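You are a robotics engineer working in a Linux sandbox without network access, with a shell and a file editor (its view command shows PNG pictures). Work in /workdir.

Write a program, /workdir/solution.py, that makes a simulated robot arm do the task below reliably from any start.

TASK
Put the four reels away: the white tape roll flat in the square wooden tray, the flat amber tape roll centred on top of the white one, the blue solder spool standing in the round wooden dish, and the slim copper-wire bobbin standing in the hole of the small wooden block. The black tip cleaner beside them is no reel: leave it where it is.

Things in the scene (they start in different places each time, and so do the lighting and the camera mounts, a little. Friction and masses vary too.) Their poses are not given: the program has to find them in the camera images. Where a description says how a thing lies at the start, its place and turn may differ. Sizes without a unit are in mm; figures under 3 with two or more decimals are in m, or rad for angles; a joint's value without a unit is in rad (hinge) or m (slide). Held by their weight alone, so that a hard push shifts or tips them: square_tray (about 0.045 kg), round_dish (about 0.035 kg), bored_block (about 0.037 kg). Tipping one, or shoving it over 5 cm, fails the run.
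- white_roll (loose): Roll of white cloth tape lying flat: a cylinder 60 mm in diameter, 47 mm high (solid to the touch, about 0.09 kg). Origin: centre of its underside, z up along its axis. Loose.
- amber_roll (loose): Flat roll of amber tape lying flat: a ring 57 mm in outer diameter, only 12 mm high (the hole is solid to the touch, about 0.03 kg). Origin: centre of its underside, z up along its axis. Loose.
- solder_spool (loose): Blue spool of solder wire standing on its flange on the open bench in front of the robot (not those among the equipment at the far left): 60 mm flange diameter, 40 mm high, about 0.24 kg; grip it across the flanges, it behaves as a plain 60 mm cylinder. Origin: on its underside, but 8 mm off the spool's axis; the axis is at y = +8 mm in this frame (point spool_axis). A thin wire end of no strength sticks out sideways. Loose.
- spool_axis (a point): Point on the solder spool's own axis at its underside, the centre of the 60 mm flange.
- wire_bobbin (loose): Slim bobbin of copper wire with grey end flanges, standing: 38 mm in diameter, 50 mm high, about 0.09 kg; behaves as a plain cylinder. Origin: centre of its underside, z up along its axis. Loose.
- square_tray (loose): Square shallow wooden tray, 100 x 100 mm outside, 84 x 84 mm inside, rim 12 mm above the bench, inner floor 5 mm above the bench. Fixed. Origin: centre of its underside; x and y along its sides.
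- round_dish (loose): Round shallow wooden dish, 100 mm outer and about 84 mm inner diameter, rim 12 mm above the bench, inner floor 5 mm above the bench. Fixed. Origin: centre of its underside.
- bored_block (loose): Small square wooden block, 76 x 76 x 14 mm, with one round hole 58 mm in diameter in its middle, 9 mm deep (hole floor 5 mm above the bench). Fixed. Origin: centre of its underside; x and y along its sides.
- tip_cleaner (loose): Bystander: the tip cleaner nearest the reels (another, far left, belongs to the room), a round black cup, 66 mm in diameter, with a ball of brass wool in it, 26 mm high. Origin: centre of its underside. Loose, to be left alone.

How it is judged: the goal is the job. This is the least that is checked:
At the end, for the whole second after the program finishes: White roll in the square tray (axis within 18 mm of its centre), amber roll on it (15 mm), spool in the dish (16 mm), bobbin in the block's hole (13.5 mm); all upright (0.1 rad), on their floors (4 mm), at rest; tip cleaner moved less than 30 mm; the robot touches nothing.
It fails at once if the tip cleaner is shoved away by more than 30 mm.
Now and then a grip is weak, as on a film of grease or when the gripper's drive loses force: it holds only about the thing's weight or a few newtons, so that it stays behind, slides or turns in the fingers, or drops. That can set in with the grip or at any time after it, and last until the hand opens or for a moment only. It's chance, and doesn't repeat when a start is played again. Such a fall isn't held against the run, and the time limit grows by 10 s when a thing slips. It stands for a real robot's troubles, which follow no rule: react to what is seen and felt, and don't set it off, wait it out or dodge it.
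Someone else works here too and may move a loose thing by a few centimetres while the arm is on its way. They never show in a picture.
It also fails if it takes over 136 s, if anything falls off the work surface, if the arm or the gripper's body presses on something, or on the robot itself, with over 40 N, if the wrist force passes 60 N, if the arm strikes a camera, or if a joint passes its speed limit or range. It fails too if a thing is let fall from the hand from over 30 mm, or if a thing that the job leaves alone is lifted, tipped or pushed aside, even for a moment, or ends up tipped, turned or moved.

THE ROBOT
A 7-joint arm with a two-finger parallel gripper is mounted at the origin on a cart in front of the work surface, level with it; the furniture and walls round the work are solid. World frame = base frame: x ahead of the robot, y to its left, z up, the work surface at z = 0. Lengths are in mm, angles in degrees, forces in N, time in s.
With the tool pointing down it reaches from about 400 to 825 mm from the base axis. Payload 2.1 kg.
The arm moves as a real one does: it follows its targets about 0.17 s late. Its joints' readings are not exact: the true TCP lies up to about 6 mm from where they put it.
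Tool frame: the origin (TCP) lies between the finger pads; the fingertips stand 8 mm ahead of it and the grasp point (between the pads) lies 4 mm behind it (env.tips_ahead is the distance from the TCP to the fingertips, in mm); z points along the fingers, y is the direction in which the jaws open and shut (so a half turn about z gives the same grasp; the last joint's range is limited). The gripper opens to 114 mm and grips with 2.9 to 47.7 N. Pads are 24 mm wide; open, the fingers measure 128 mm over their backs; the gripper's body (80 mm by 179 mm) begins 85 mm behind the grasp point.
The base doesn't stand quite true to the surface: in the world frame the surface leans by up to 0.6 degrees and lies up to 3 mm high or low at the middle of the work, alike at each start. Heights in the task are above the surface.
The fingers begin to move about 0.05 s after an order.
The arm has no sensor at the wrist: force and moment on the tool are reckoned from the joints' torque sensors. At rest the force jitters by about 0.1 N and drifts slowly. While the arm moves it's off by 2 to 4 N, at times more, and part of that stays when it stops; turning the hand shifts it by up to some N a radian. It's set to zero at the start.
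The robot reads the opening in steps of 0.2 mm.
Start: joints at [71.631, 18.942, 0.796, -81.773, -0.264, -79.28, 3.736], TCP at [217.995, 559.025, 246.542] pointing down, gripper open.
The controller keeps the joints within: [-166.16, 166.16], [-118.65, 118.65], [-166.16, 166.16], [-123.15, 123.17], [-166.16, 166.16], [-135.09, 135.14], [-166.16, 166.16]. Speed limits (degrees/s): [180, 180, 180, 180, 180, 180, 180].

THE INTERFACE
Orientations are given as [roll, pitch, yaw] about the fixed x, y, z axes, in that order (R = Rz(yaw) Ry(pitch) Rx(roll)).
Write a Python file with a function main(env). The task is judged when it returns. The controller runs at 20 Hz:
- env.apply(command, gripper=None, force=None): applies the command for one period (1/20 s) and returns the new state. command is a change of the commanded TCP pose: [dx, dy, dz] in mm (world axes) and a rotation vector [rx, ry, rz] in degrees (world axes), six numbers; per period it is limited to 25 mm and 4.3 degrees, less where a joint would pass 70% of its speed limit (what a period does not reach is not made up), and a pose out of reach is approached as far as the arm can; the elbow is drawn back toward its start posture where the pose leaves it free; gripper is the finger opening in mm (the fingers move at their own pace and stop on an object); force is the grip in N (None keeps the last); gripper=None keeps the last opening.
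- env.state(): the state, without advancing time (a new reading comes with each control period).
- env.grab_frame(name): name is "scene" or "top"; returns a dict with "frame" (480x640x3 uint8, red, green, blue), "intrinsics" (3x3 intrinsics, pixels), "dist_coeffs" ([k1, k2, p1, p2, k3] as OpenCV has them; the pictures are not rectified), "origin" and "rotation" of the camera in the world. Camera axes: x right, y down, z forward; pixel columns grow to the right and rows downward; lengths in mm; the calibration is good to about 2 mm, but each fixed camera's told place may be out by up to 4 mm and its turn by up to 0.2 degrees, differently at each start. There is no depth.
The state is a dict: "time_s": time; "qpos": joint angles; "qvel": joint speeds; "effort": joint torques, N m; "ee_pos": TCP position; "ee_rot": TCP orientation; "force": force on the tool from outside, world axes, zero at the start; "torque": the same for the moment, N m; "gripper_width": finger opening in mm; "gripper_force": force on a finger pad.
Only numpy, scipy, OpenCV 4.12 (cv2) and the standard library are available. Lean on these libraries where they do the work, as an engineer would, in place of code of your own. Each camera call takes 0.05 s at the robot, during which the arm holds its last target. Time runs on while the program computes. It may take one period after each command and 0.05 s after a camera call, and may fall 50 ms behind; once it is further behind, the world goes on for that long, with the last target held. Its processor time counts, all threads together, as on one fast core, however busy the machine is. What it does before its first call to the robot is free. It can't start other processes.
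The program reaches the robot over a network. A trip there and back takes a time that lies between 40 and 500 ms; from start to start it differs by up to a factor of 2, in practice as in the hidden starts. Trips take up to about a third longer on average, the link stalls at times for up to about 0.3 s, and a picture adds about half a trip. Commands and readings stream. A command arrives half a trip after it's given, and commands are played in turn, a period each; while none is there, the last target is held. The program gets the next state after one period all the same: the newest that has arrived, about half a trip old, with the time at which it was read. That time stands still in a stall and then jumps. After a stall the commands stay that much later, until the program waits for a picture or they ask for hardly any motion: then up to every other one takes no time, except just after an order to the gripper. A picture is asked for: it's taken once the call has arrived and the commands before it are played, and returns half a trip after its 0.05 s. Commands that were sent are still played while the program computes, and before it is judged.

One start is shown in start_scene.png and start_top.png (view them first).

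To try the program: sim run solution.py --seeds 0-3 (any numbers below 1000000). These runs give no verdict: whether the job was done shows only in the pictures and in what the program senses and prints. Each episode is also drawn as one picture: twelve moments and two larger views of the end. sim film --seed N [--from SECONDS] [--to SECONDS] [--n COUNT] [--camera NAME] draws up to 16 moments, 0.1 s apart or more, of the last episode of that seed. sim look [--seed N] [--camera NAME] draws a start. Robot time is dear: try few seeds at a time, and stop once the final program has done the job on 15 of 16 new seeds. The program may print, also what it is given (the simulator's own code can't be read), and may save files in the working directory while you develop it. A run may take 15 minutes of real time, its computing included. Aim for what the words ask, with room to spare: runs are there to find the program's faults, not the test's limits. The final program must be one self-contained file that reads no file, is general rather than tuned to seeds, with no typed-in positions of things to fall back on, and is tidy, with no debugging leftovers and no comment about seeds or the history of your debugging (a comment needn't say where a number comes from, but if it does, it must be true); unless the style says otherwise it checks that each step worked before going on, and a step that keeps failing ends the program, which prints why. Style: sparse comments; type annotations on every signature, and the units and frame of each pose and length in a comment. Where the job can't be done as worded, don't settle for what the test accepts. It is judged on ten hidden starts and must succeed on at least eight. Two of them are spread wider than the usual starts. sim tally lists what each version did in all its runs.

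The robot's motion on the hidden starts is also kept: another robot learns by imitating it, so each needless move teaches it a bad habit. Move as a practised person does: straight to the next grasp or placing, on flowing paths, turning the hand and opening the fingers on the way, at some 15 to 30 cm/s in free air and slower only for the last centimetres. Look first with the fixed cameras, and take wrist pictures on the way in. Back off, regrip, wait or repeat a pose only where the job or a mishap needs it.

View /workdir/start_scene.png

View /workdir/start_top.png

```bash
cd /workdir; ls -la; sim --help; sim run --help; sim look --help; sim film --help; nproc; python3 -V
```

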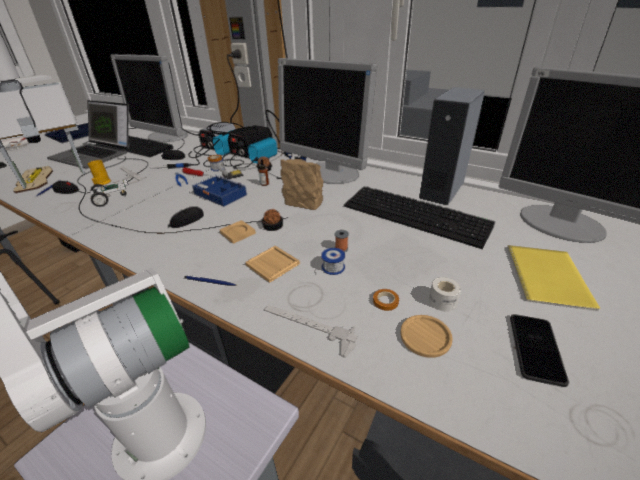

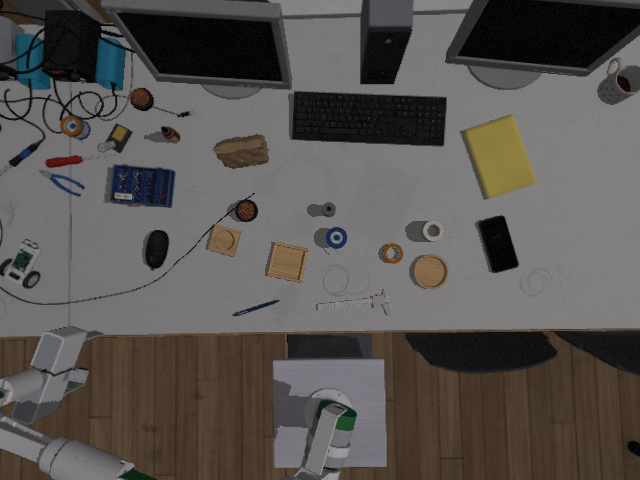

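```text
total 944
drwxr-xr-x  3 agent agent   4096 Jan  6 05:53 .
drwxr-xr-x 23 root  root    4096 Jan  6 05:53 ..
drwxr-xr-x  2 agent agent   4096 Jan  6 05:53 pics
-rw-r--r--  1 agent agent 502319 Jan  1  1970 start_scene.png
-rw-r--r--  1 agent agent 449518 Jan  1  1970 start_top.png
usage: sim [-h] {run,look,film,tally} ...

positional arguments:
  {run,look,film,tally}

options:
  -h, --help            show this help message and exit
usage: sim run [-h] [--seeds SEEDS] [--film] program

positional arguments:
  program

options:
  -h, --help     show this help message and exit
  --seeds SEEDS
  --film
usage: sim look [-h] [--seed SEED] [--camera CAMERA]

options:
  -h, --help       show this help message and exit
  --seed SEED
  --camera CAMERA
usage: sim film [-h] [--seed SEED] [--from START] [--to STOP] [--n N]
                [--camera CAMERA]

options:
  -h, --help       show this help message and exit
  --seed SEED
  --from START
  --to STOP
  --n N
  --camera CAMERA
4
Python 3.13.15
```

```bash
cd /workdir; mkdir -p data; cat > grab.py <<'E'
import numpy as np, pickle, time, os
def main(env):
    s=env.state(); print(s); print([a for a in dir(env) if not a.startswith('_')], env.tips_ahead)
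    d={}
    for n in ('top','scene'):
        d[n]=env.grab_frame(n); print({k:v for k,v in d[n].items() if k!='frame'}, env.state()['time_s'])
    d['top2']=env.grab_frame('top')
    d['s']=s
    pickle.dump(d,open('/workdir/data/g_%d.pkl'%(time.time_ns()),'wb'))
E
time sim run grab.py --seeds 0-1; ls data pics; time sim look --seed 5; sim tally
```

```text
seed 0: ran (1.64 s)
  peaks (forces smoothed over 0.04 s; joint_speed as a share of its limit): {'wrist_N': 0.19, 'joint_speed': 0.0}
  printed:
    {'time_s': 0.0, 'qpos': array([ 7.15650632e+01,  1.89418337e+01,  9.83405195e-01, -8.17780134e+01,
           -9.20506888e-03, -7.90874075e+01,  3.76152452e+00]), 'qvel': array([-0.37939767, -0.11100345, -0.17346406,  0.03831945, -0.07525862,
            0.26900743, -0.09553092]), 'effort': array([ 1.48411463e-01, -2.41927605e+01, -8.10047363e-01,  1.24920002e+01,
           -3.55422411e-01, -1.57025832e-02,  2.81122114e-02]), 'ee_pos': array([215.9440118 , 561.06343515, 246.24849709]), 'ee_rot': array([-1.79677688e+02, -1.74574330e-01,  6.87343928e+01]), 'force': array([0., 0., 0.]), 'torque': array([-0.00172107, -0.00111325, -0.00258876]), 'gripper_force': 0.0, 'gripper_width': 113.62799999999999}
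    ['Unreachable', 'apply', 'grab_frame', 'state', 'tips_ahead'] 8.0
    {'intrinsics': array([[471.03249152,   0.        , 319.5024764 ],
           [  0.        , 471.03249152, 238.51087724],
           [  0.        ,   0.        ,   1.        ]]), 'dist_coeffs': array([0.03444541, 0.        , 0.        , 0.        , 0.        ]), 'origin': array([ 440.21052348,   10.57682981, 1350.09344199]), 'rotation': array([-176.50151527,    0.26071777,  -89.76388058])} 0.1
    {'intrinsics': array([[333.49753918,   0.        , 321.82366269],
           [  0.        , 333.49753918, 241.68414105],
           [  0.        ,   0.        ,   1.        ]]), 'dist_coeffs': array([-0.03456084,  0.        ,  0.        ,  0.        ,  0.        ]), 'origin': array([ -64.77281897, -370.8771404 ,  535.41544682]), 'rotation': array([-127.0132164 ,    1.56895804,  -58.6481932 ])} 0.2167
seed 1: ran (1.77 s)
  peaks (forces smoothed over 0.04 s; joint_speed as a share of its limit): {'wrist_N': 0.19, 'joint_speed': 0.0}
  printed:
    {'time_s': 0.0, 'qpos': array([ 7.15657081e+01,  1.89424248e+01,  9.82505777e-01, -8.17786554e+01,
           -9.02288295e-03, -7.90857016e+01,  3.76024976e+00]), 'qvel': array([-0.34671376, -0.02799803,  0.25296097,  0.23167583, -0.04720254,
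            0.09935245, -0.03149719]), 'effort': array([ 1.50155913e-01, -2.41797801e+01, -8.03807226e-01,  1.25074518e+01,
           -3.43859664e-01, -1.07172124e-02,  2.79089738e-02]), 'ee_pos': array([215.94621331, 561.06738065, 246.23772357]), 'ee_rot': array([-1.79677765e+02, -1.75055275e-01,  6.87354224e+01]), 'force': array([0., 0., 0.]), 'torque': array([ 0.00255461, -0.00584484,  0.00172925]), 'gripper_force': 0.0, 'gripper_width': 113.62799999999999}
    ['Unreachable', 'apply', 'grab_frame', 'state', 'tips_ahead'] 8.0
    {'intrinsics': array([[471.03249152,   0.        , 319.5024764 ],
           [  0.        , 471.03249152, 238.51087724],
           [  0.        ,   0.        ,   1.        ]]), 'dist_coeffs': array([0.03444541, 0.        , 0.        , 0.        , 0.        ]), 'origin': array([ 4.42478887e+02, -8.50596518e-01,  1.34714110e+03]), 'rotation': array([-1.77920765e+02, -5.37751833e-02, -9.11123711e+01])} 0.125
    {'intrinsics': array([[333.49753918,   0.        , 321.82366269],
           [  0.        , 333.49753918, 241.68414105],
           [  0.        ,   0.        ,   1.        ]]), 'dist_coeffs': array([-0.03456084,  0.        ,  0.        ,  0.        ,  0.        ]), 'origin': array([ -49.49673754, -353.10557721,  540.2074978 ]), 'rotation': array([-126.51025005,    0.2985739 ,  -58.00407393])} 0.2833
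2 run
data:
g_1799214848152883657.pkl
g_1799214848201273757.pkl

pics:
picture: /workdir/pics/look_1.png
version 1, grab.py: 2 runs, on seeds 0-1; peak wrist force 0 N, highest fall 0 mm, largest shift of a thing to be left alone 0 mm
The program as it stands hasn't run.

real	0m10.348s
user	0m0.053s
sys	0m0.000s

real	0m4.685s
user	0m0.036s
sys	0m0.012s
```

```bash
cd /workdir; cat > grab.py <<'E'
import numpy as np, pickle, time, os
def main(env):
    s=env.state()
    d={}
    for n in ('top','scene'):
        d[n]=env.grab_frame(n)
    d['top2']=env.grab_frame('top')
    d['s']=s
    f='/workdir/data/g_%d.pkl'%(time.time_ns())
    print(f, env.state()['time_s'])
    pickle.dump(d,open(f,'wb'))
E
sim run grab.py --seeds 2-15 | grep -v peaks | tee grab.log | paste - - -; python3 - <<'E'
import pickle,glob,cv2,numpy as np
fs=sorted(glob.glob('data/g_*'))
ds=[pickle.load(open(f,'rb')) for f in fs]
T=[cv2.resize(d['top']['frame'][140:340,170:500,::-1],None,fx=1.5,fy=1.5,interpolation=cv2.INTER_CUBIC) for d in ds]
cv2.imwrite('pics/tops.png',np.vstack([np.hstack(T[i:i+4]) for i in range(0,16,4)]))
T=[cv2.resize(d['scene']['frame'][170:400,180:520,::-1],None,fx=1.45,fy=1.45,interpolation=cv2.INTER_CUBIC) for d in ds]
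cv2.imwrite('pics/scenes.png',np.vstack([np.hstack(T[i:i+4]) for i in range(0,16,4)]))
a=cv2.imread('start_top.png')[180:320,190:470];b=cv2.imread('start_scene.png')[195:365,200:480]
cv2.imwrite('pics/z.png',cv2.resize(np.vstack([a,b]),None,fx=5,fy=5,interpolation=cv2.INTER_CUBIC))
E
```

View /workdir/pics/tops.png

View /workdir/pics/scenes.png

View /workdir/pics/z.png

```text
seed 2: ran (1.74 s)	  printed:	    /workdir/data/g_1799214872129385936.pkl 0.4083
seed 3: ran (1.72 s)	  printed:	    /workdir/data/g_1799214872098625984.pkl 0.3917
seed 4: ran (1.64 s)	  printed:	    /workdir/data/g_1799214872923299606.pkl 0.325
seed 5: ran (1.71 s)	  printed:	    /workdir/data/g_1799214871632477901.pkl 0.3833
seed 6: ran (1.73 s)	  printed:	    /workdir/data/g_1799214879928794238.pkl 0.4083
seed 7: ran (1.77 s)	  printed:	    /workdir/data/g_1799214881459542125.pkl 0.4333
seed 8: ran (1.73 s)	  printed:	    /workdir/data/g_1799214881811425549.pkl 0.4
seed 9: ran (1.72 s)	  printed:	    /workdir/data/g_1799214881934270807.pkl 0.3917
seed 10: ran (1.69 s)	  printed:	    /workdir/data/g_1799214888191844377.pkl 0.3667
seed 11: ran (1.76 s)	  printed:	    /workdir/data/g_1799214889418294854.pkl 0.425
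seed 12: ran (1.71 s)	  printed:	    /workdir/data/g_1799214890113752590.pkl 0.3833
seed 13: ran (1.77 s)	  printed:	    /workdir/data/g_1799214890753092932.pkl 0.4417
seed 14: ran (1.72 s)	  printed:	    /workdir/data/g_1799214894725498774.pkl 0.3917
seed 15: ran (1.7 s)	  printed:	    /workdir/data/g_1799214896272604234.pkl 0.375
14 run
```

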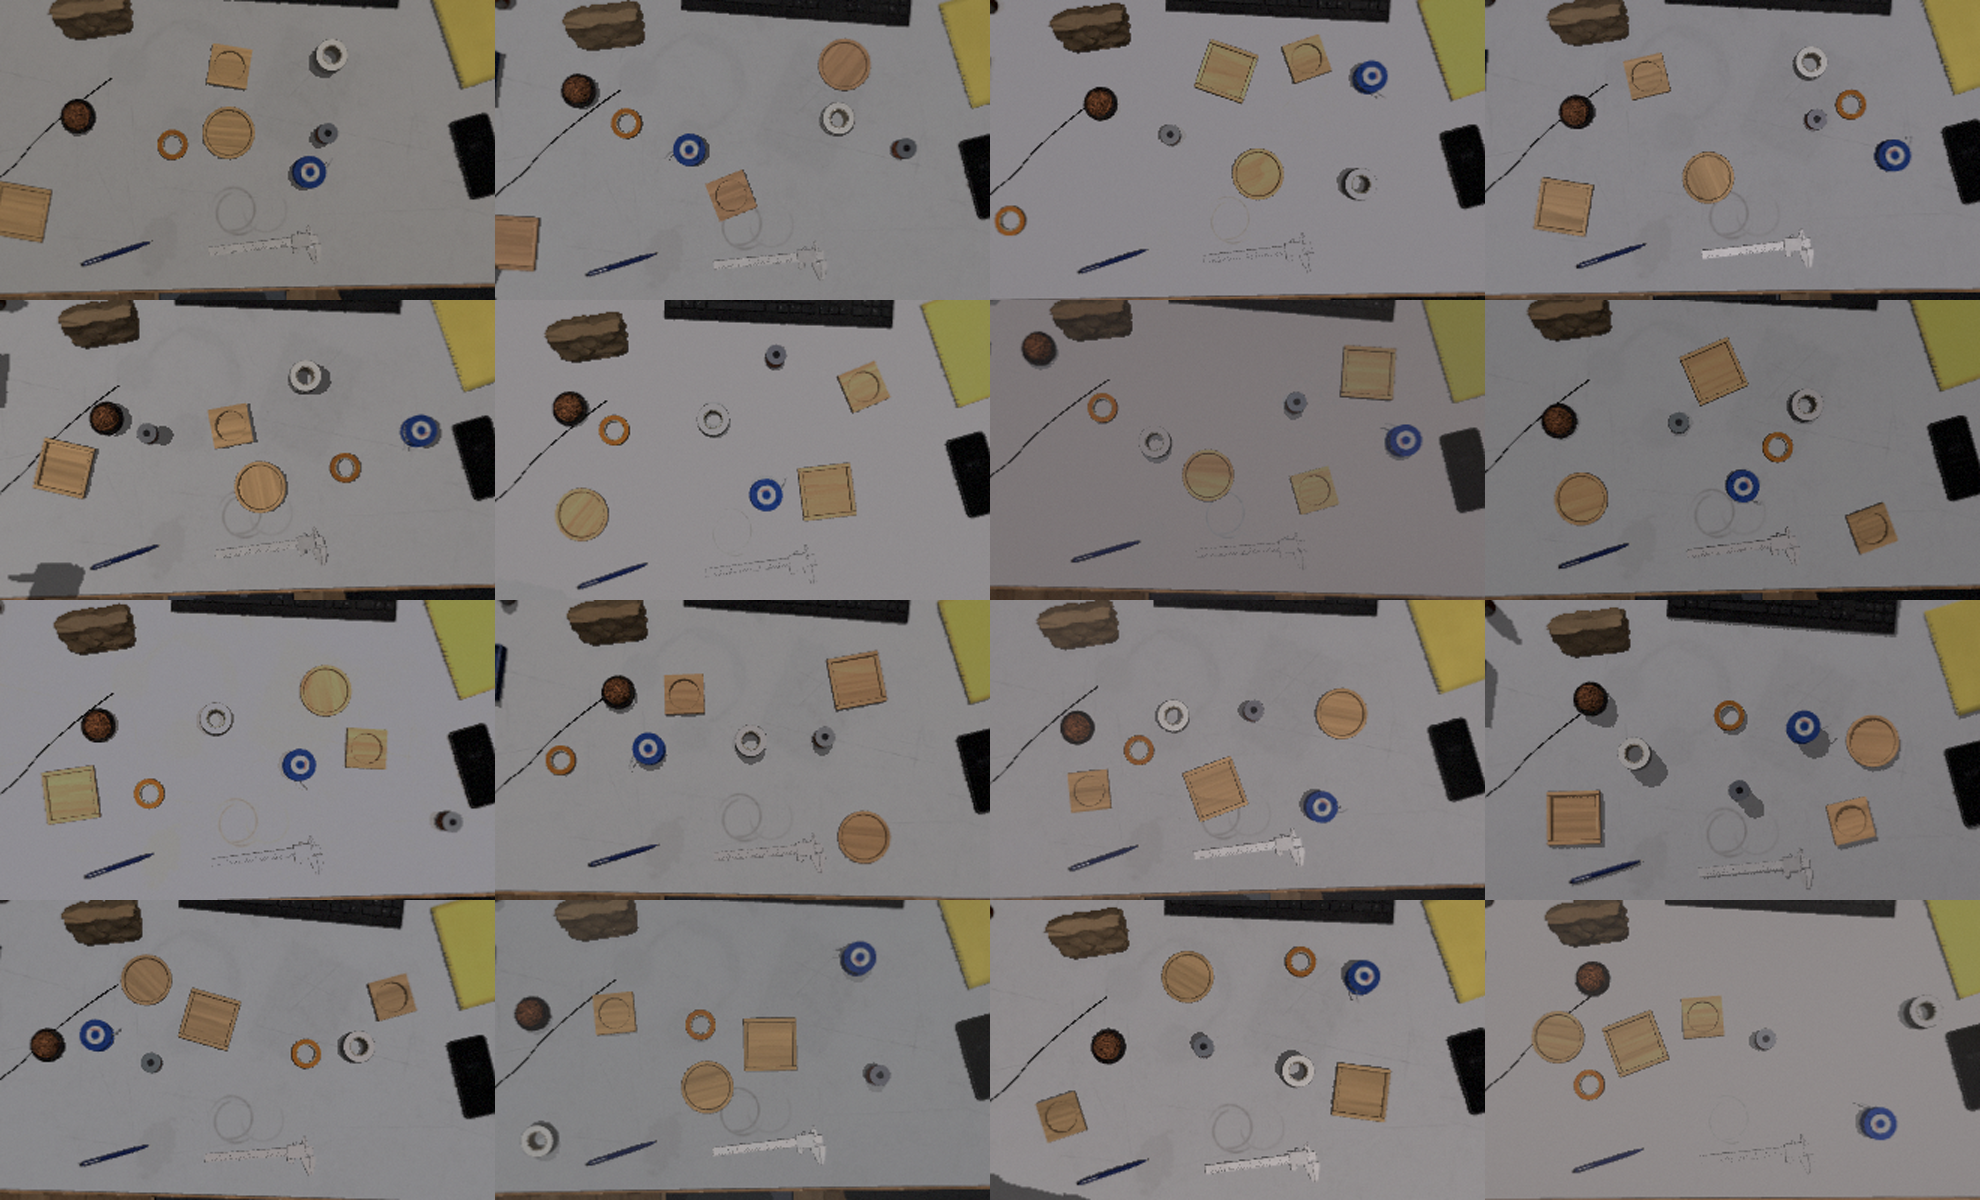

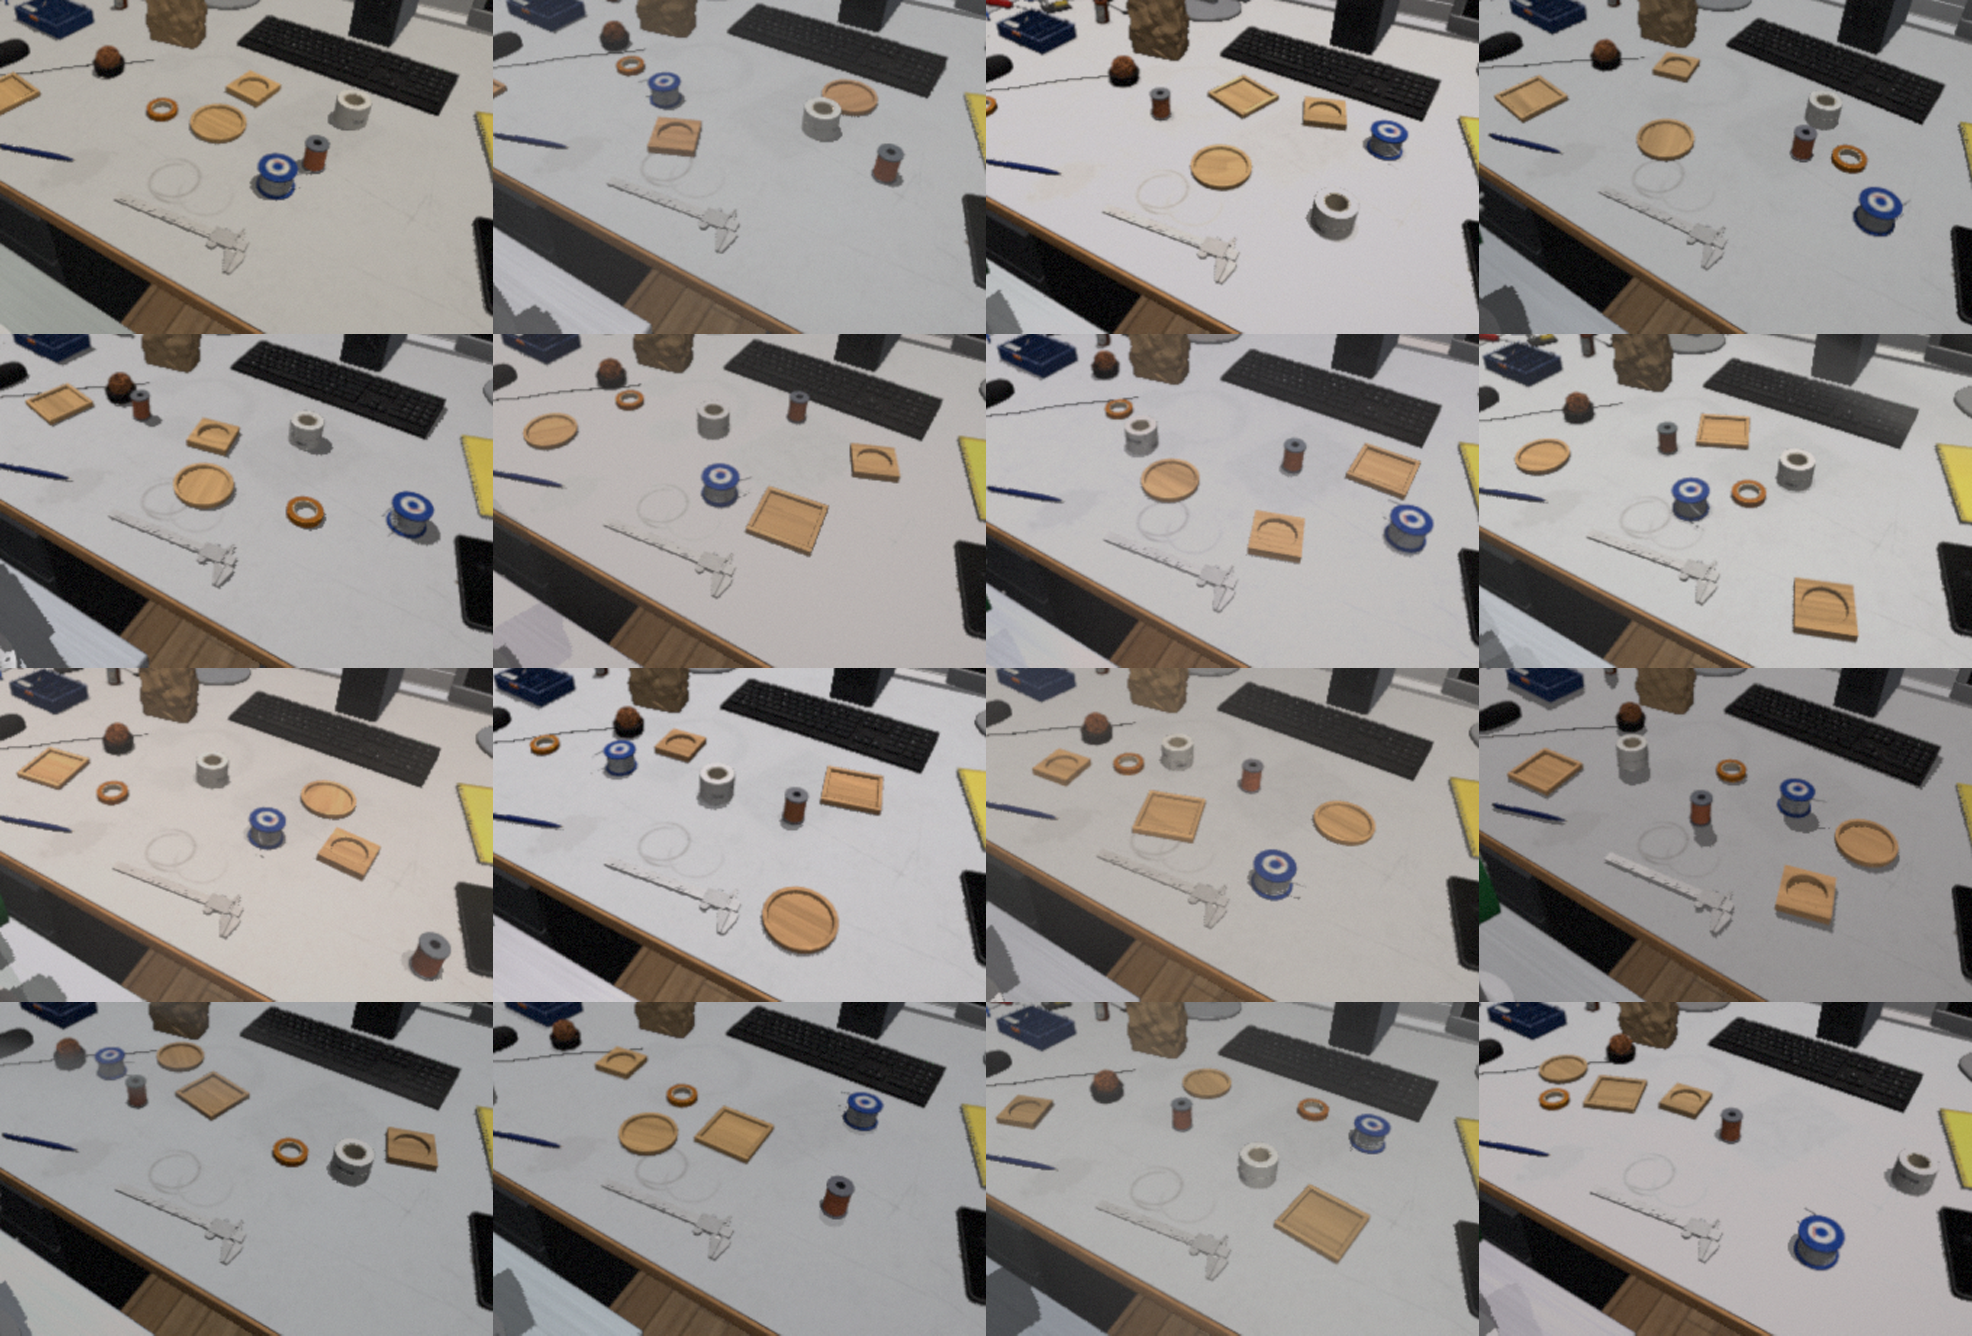

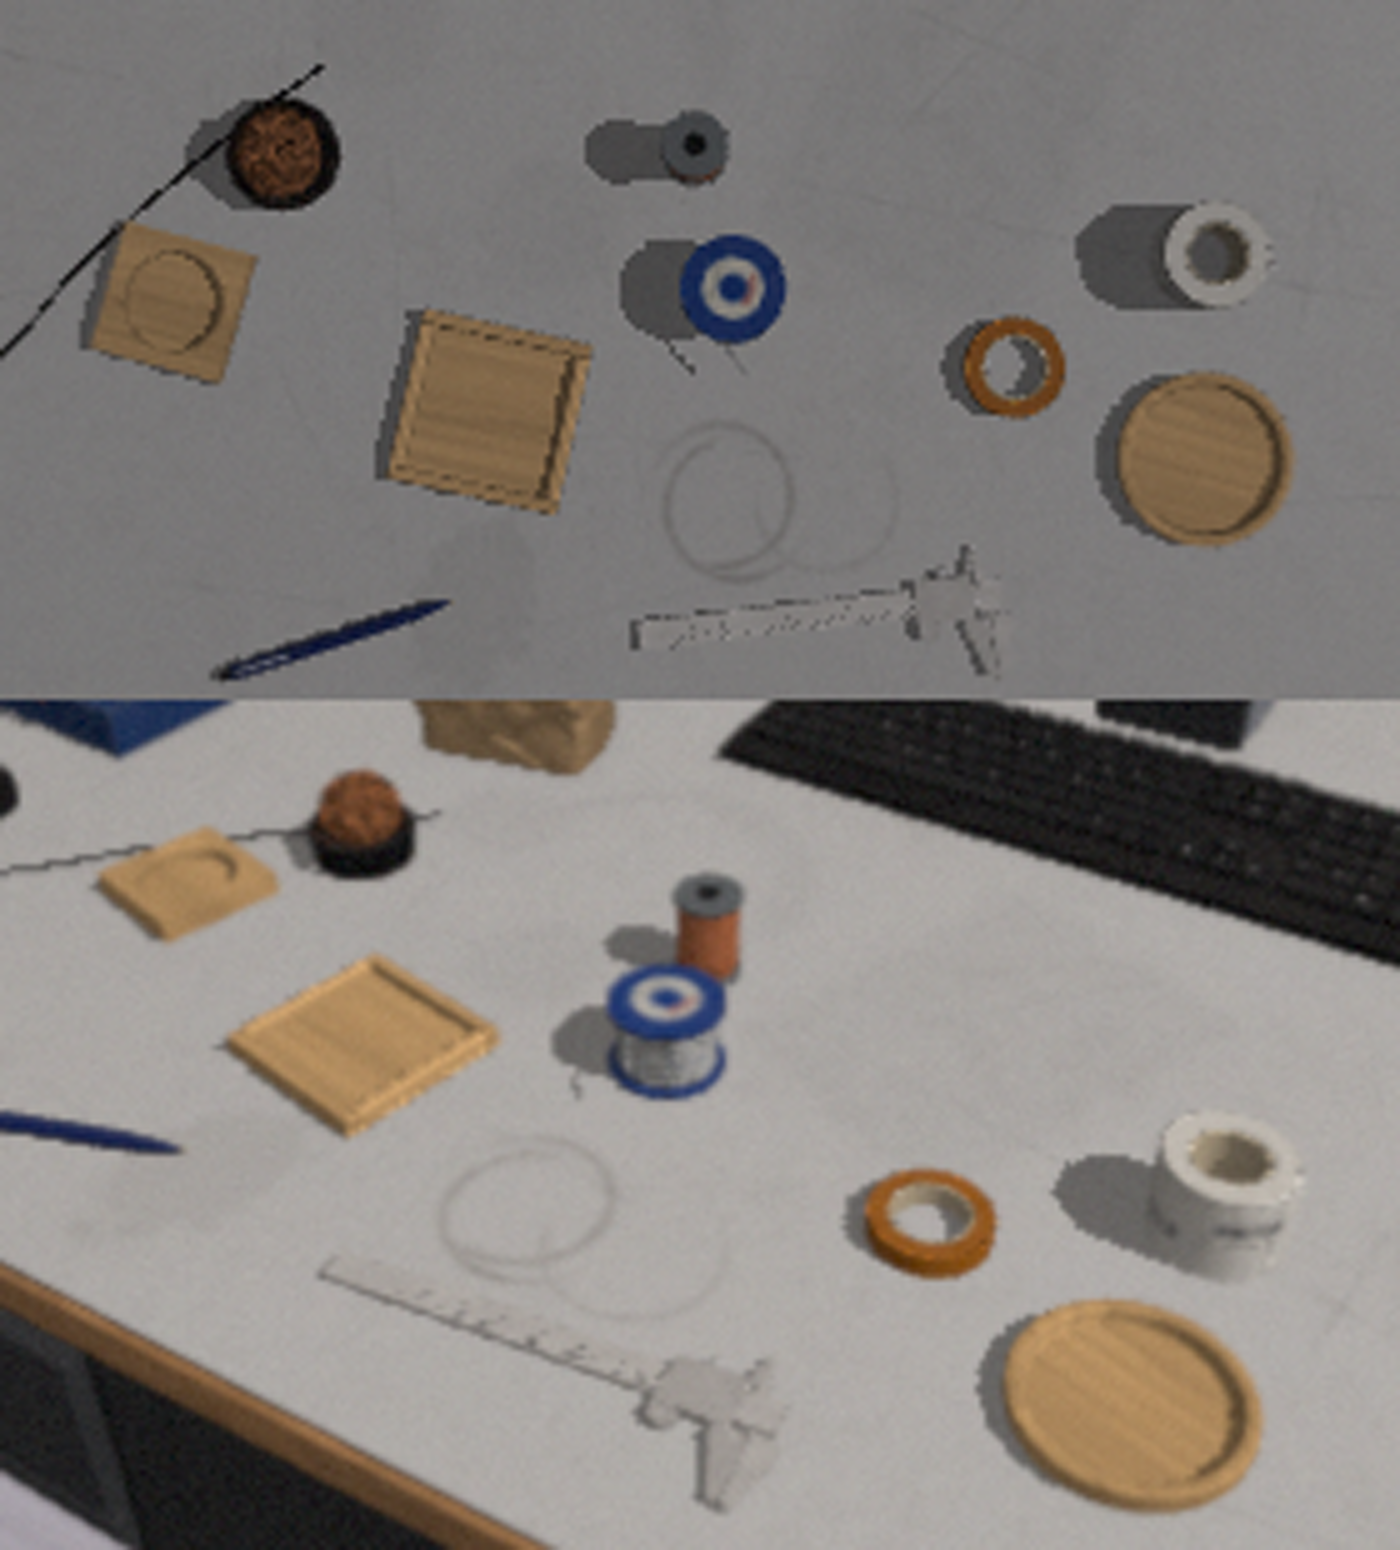

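```bash
cd /workdir; cat > common.py <<'E'
import pickle,glob,cv2,numpy as np
from scipy.spatial.transform import Rotation as Rot
np.set_printoptions(precision=2,suppress=True,linewidth=200)
fs=sorted(glob.glob('/workdir/data/g_*'))
ds=[pickle.load(open(f,'rb')) for f in fs]
def proj(c,P):
    R=Rot.from_euler('xyz',c['rotation'],degrees=True).as_matrix()
    q=(P-c['origin'])@R; u=q[...,:2]/q[...,2:]
    u=u*(1+c['dist_coeffs'][0]*(u**2).sum(-1,keepdims=True))
    K=c['intrinsics']; return u*K[0,0]+K[:2,2]
def ortho(c,z=0,res=1.0,box=(200,950,-650,650)):
    X,Y=np.meshgrid(np.arange(box[1],box[0],-res),np.arange(box[3],box[2],-res),indexing='ij')
    uv=proj(c,np.stack([X,Y,X*0+z],-1)).astype(np.float32)
    return cv2.remap(c['frame'],uv[...,0],uv[...,1],cv2.INTER_LINEAR)
E
python3 - <<'E'
from common import *
for d in ds: print(d['s']['qpos'],d['s']['ee_pos'],d['top']['origin'],d['scene']['origin'], np.std(d['top']['frame'].astype(float)-d['top2']['frame']))
O=np.stack([ortho(d['top'],10) for d in ds])
m=np.median(O,0); dev=np.abs(O.astype(float)/np.median(O,axis=(1,2),keepdims=True)*120-m/np.median(m,axis=(0,1))*120).sum(-1).argmax(0)
I=np.take_along_axis(O,dev[None,...,None],0)[0].copy()
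for x in range(200,950,100): cv2.line(I,(0,950-x),(1300,950-x),(0,255,0),1); cv2.putText(I,str(x),(0,948-x),0,.5,(0,255,0))
for y in range(-600,650,100): cv2.line(I,(650-y,0),(650-y,750),(0,255,0),1); cv2.putText(I,str(y),(652-y,15),0,.5,(0,255,0))
cv2.imwrite('pics/z.png',np.vstack([I,ortho(ds[0]['scene'],10)])[...,::-1])
E
```

View /workdir/pics/z.png

```text
[ 71.57  18.94   0.98 -81.78  -0.01 -79.09   3.76] [215.95 561.07 246.24] [ 442.48   -0.85 1347.14] [ -49.5  -353.11  540.21] 2.620878235543997
[ 71.57  18.94   0.98 -81.78  -0.01 -79.09   3.76] [215.94 561.06 246.25] [ 440.21   10.58 1350.09] [ -64.77 -370.88  535.42] 2.6046638294780093
[ 71.57  18.94   0.98 -81.78  -0.01 -79.09   3.76] [215.94 561.06 246.24] [ 417.88   -1.97 1373.87] [ -58.84 -344.5   537.72] 2.6897408044870414
[ 71.57  18.94   0.98 -81.78  -0.01 -79.09   3.76] [215.94 561.07 246.24] [ 442.34   -8.11 1369.07] [ -59.99 -361.66  550.2 ] 2.655049764892014
[ 71.57  18.94   0.98 -81.78  -0.01 -79.09   3.76] [215.94 561.08 246.24] [ 426.83   -7.58 1373.64] [ -68.86 -372.85  545.95] 2.66253229717277
[ 71.57  18.94   0.98 -81.78  -0.01 -79.09   3.76] [215.94 561.07 246.25] [ 444.27   -2.34 1344.62] [ -53.35 -350.3   560.07] 2.584983946714426
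[ 71.57  18.94   0.98 -81.78  -0.01 -79.09   3.76] [215.96 561.07 246.25] [ 426.55  -21.19 1373.27] [ -47.68 -344.85  561.32] 2.573213039376373
[ 71.57  18.94   0.98 -81.78  -0.01 -79.09   3.76] [215.95 561.05 246.23] [ 444.33    9.16 1343.42] [ -78.16 -365.85  533.57] 2.720203395201028
[ 71.57  18.94   0.98 -81.78  -0.01 -79.09   3.76] [215.96 561.07 246.25] [ 416.86    5.5  1363.8 ] [ -80.93 -352.75  556.92] 2.64605646909632
[ 71.57  18.94   0.98 -81.78  -0.01 -79.09   3.76] [215.94 561.09 246.26] [ 414.24   -7.85 1369.79] [ -67.02 -339.8   537.12] 2.640967280050651
[ 71.57  18.94   0.98 -81.78  -0.01 -79.09   3.76] [215.94 561.07 246.24] [ 430.32   -4.52 1377.  ] [ -77.91 -351.53  534.86] 2.529363936873126
[ 71.57  18.94   0.98 -81.78  -0.01 -79.09   3.76] [215.94 561.06 246.23] [ 420.08   -3.23 1344.1 ] [ -77.25 -347.81  557.92] 2.5903709756211355
[ 71.57  18.94   0.98 -81.78  -0.01 -79.09   3.76] [215.94 561.07 246.24] [ 423.51   -9.98 1376.35] [ -48.24 -357.49  553.1 ] 2.6372892728920134
[ 71.57  18.94   0.98 -81.78  -0.01 -79.09   3.76] [215.94 561.07 246.25] [ 441.81  -16.57 1351.97] [ -59.38 -354.42  538.75] 2.387805554588244
[ 71.56  18.94   0.98 -81.78  -0.01 -79.09   3.76] [215.96 561.06 246.24] [ 418.11   -7.78 1343.89] [ -58.6  -356.92  535.36] 2.6452342443239862
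[ 71.56  18.94   0.98 -81.78  -0.01 -79.09   3.76] [215.96 561.07 246.25] [ 420.49  -17.12 1342.59] [ -82.68 -358.08  534.5 ] 2.421654371180695
```

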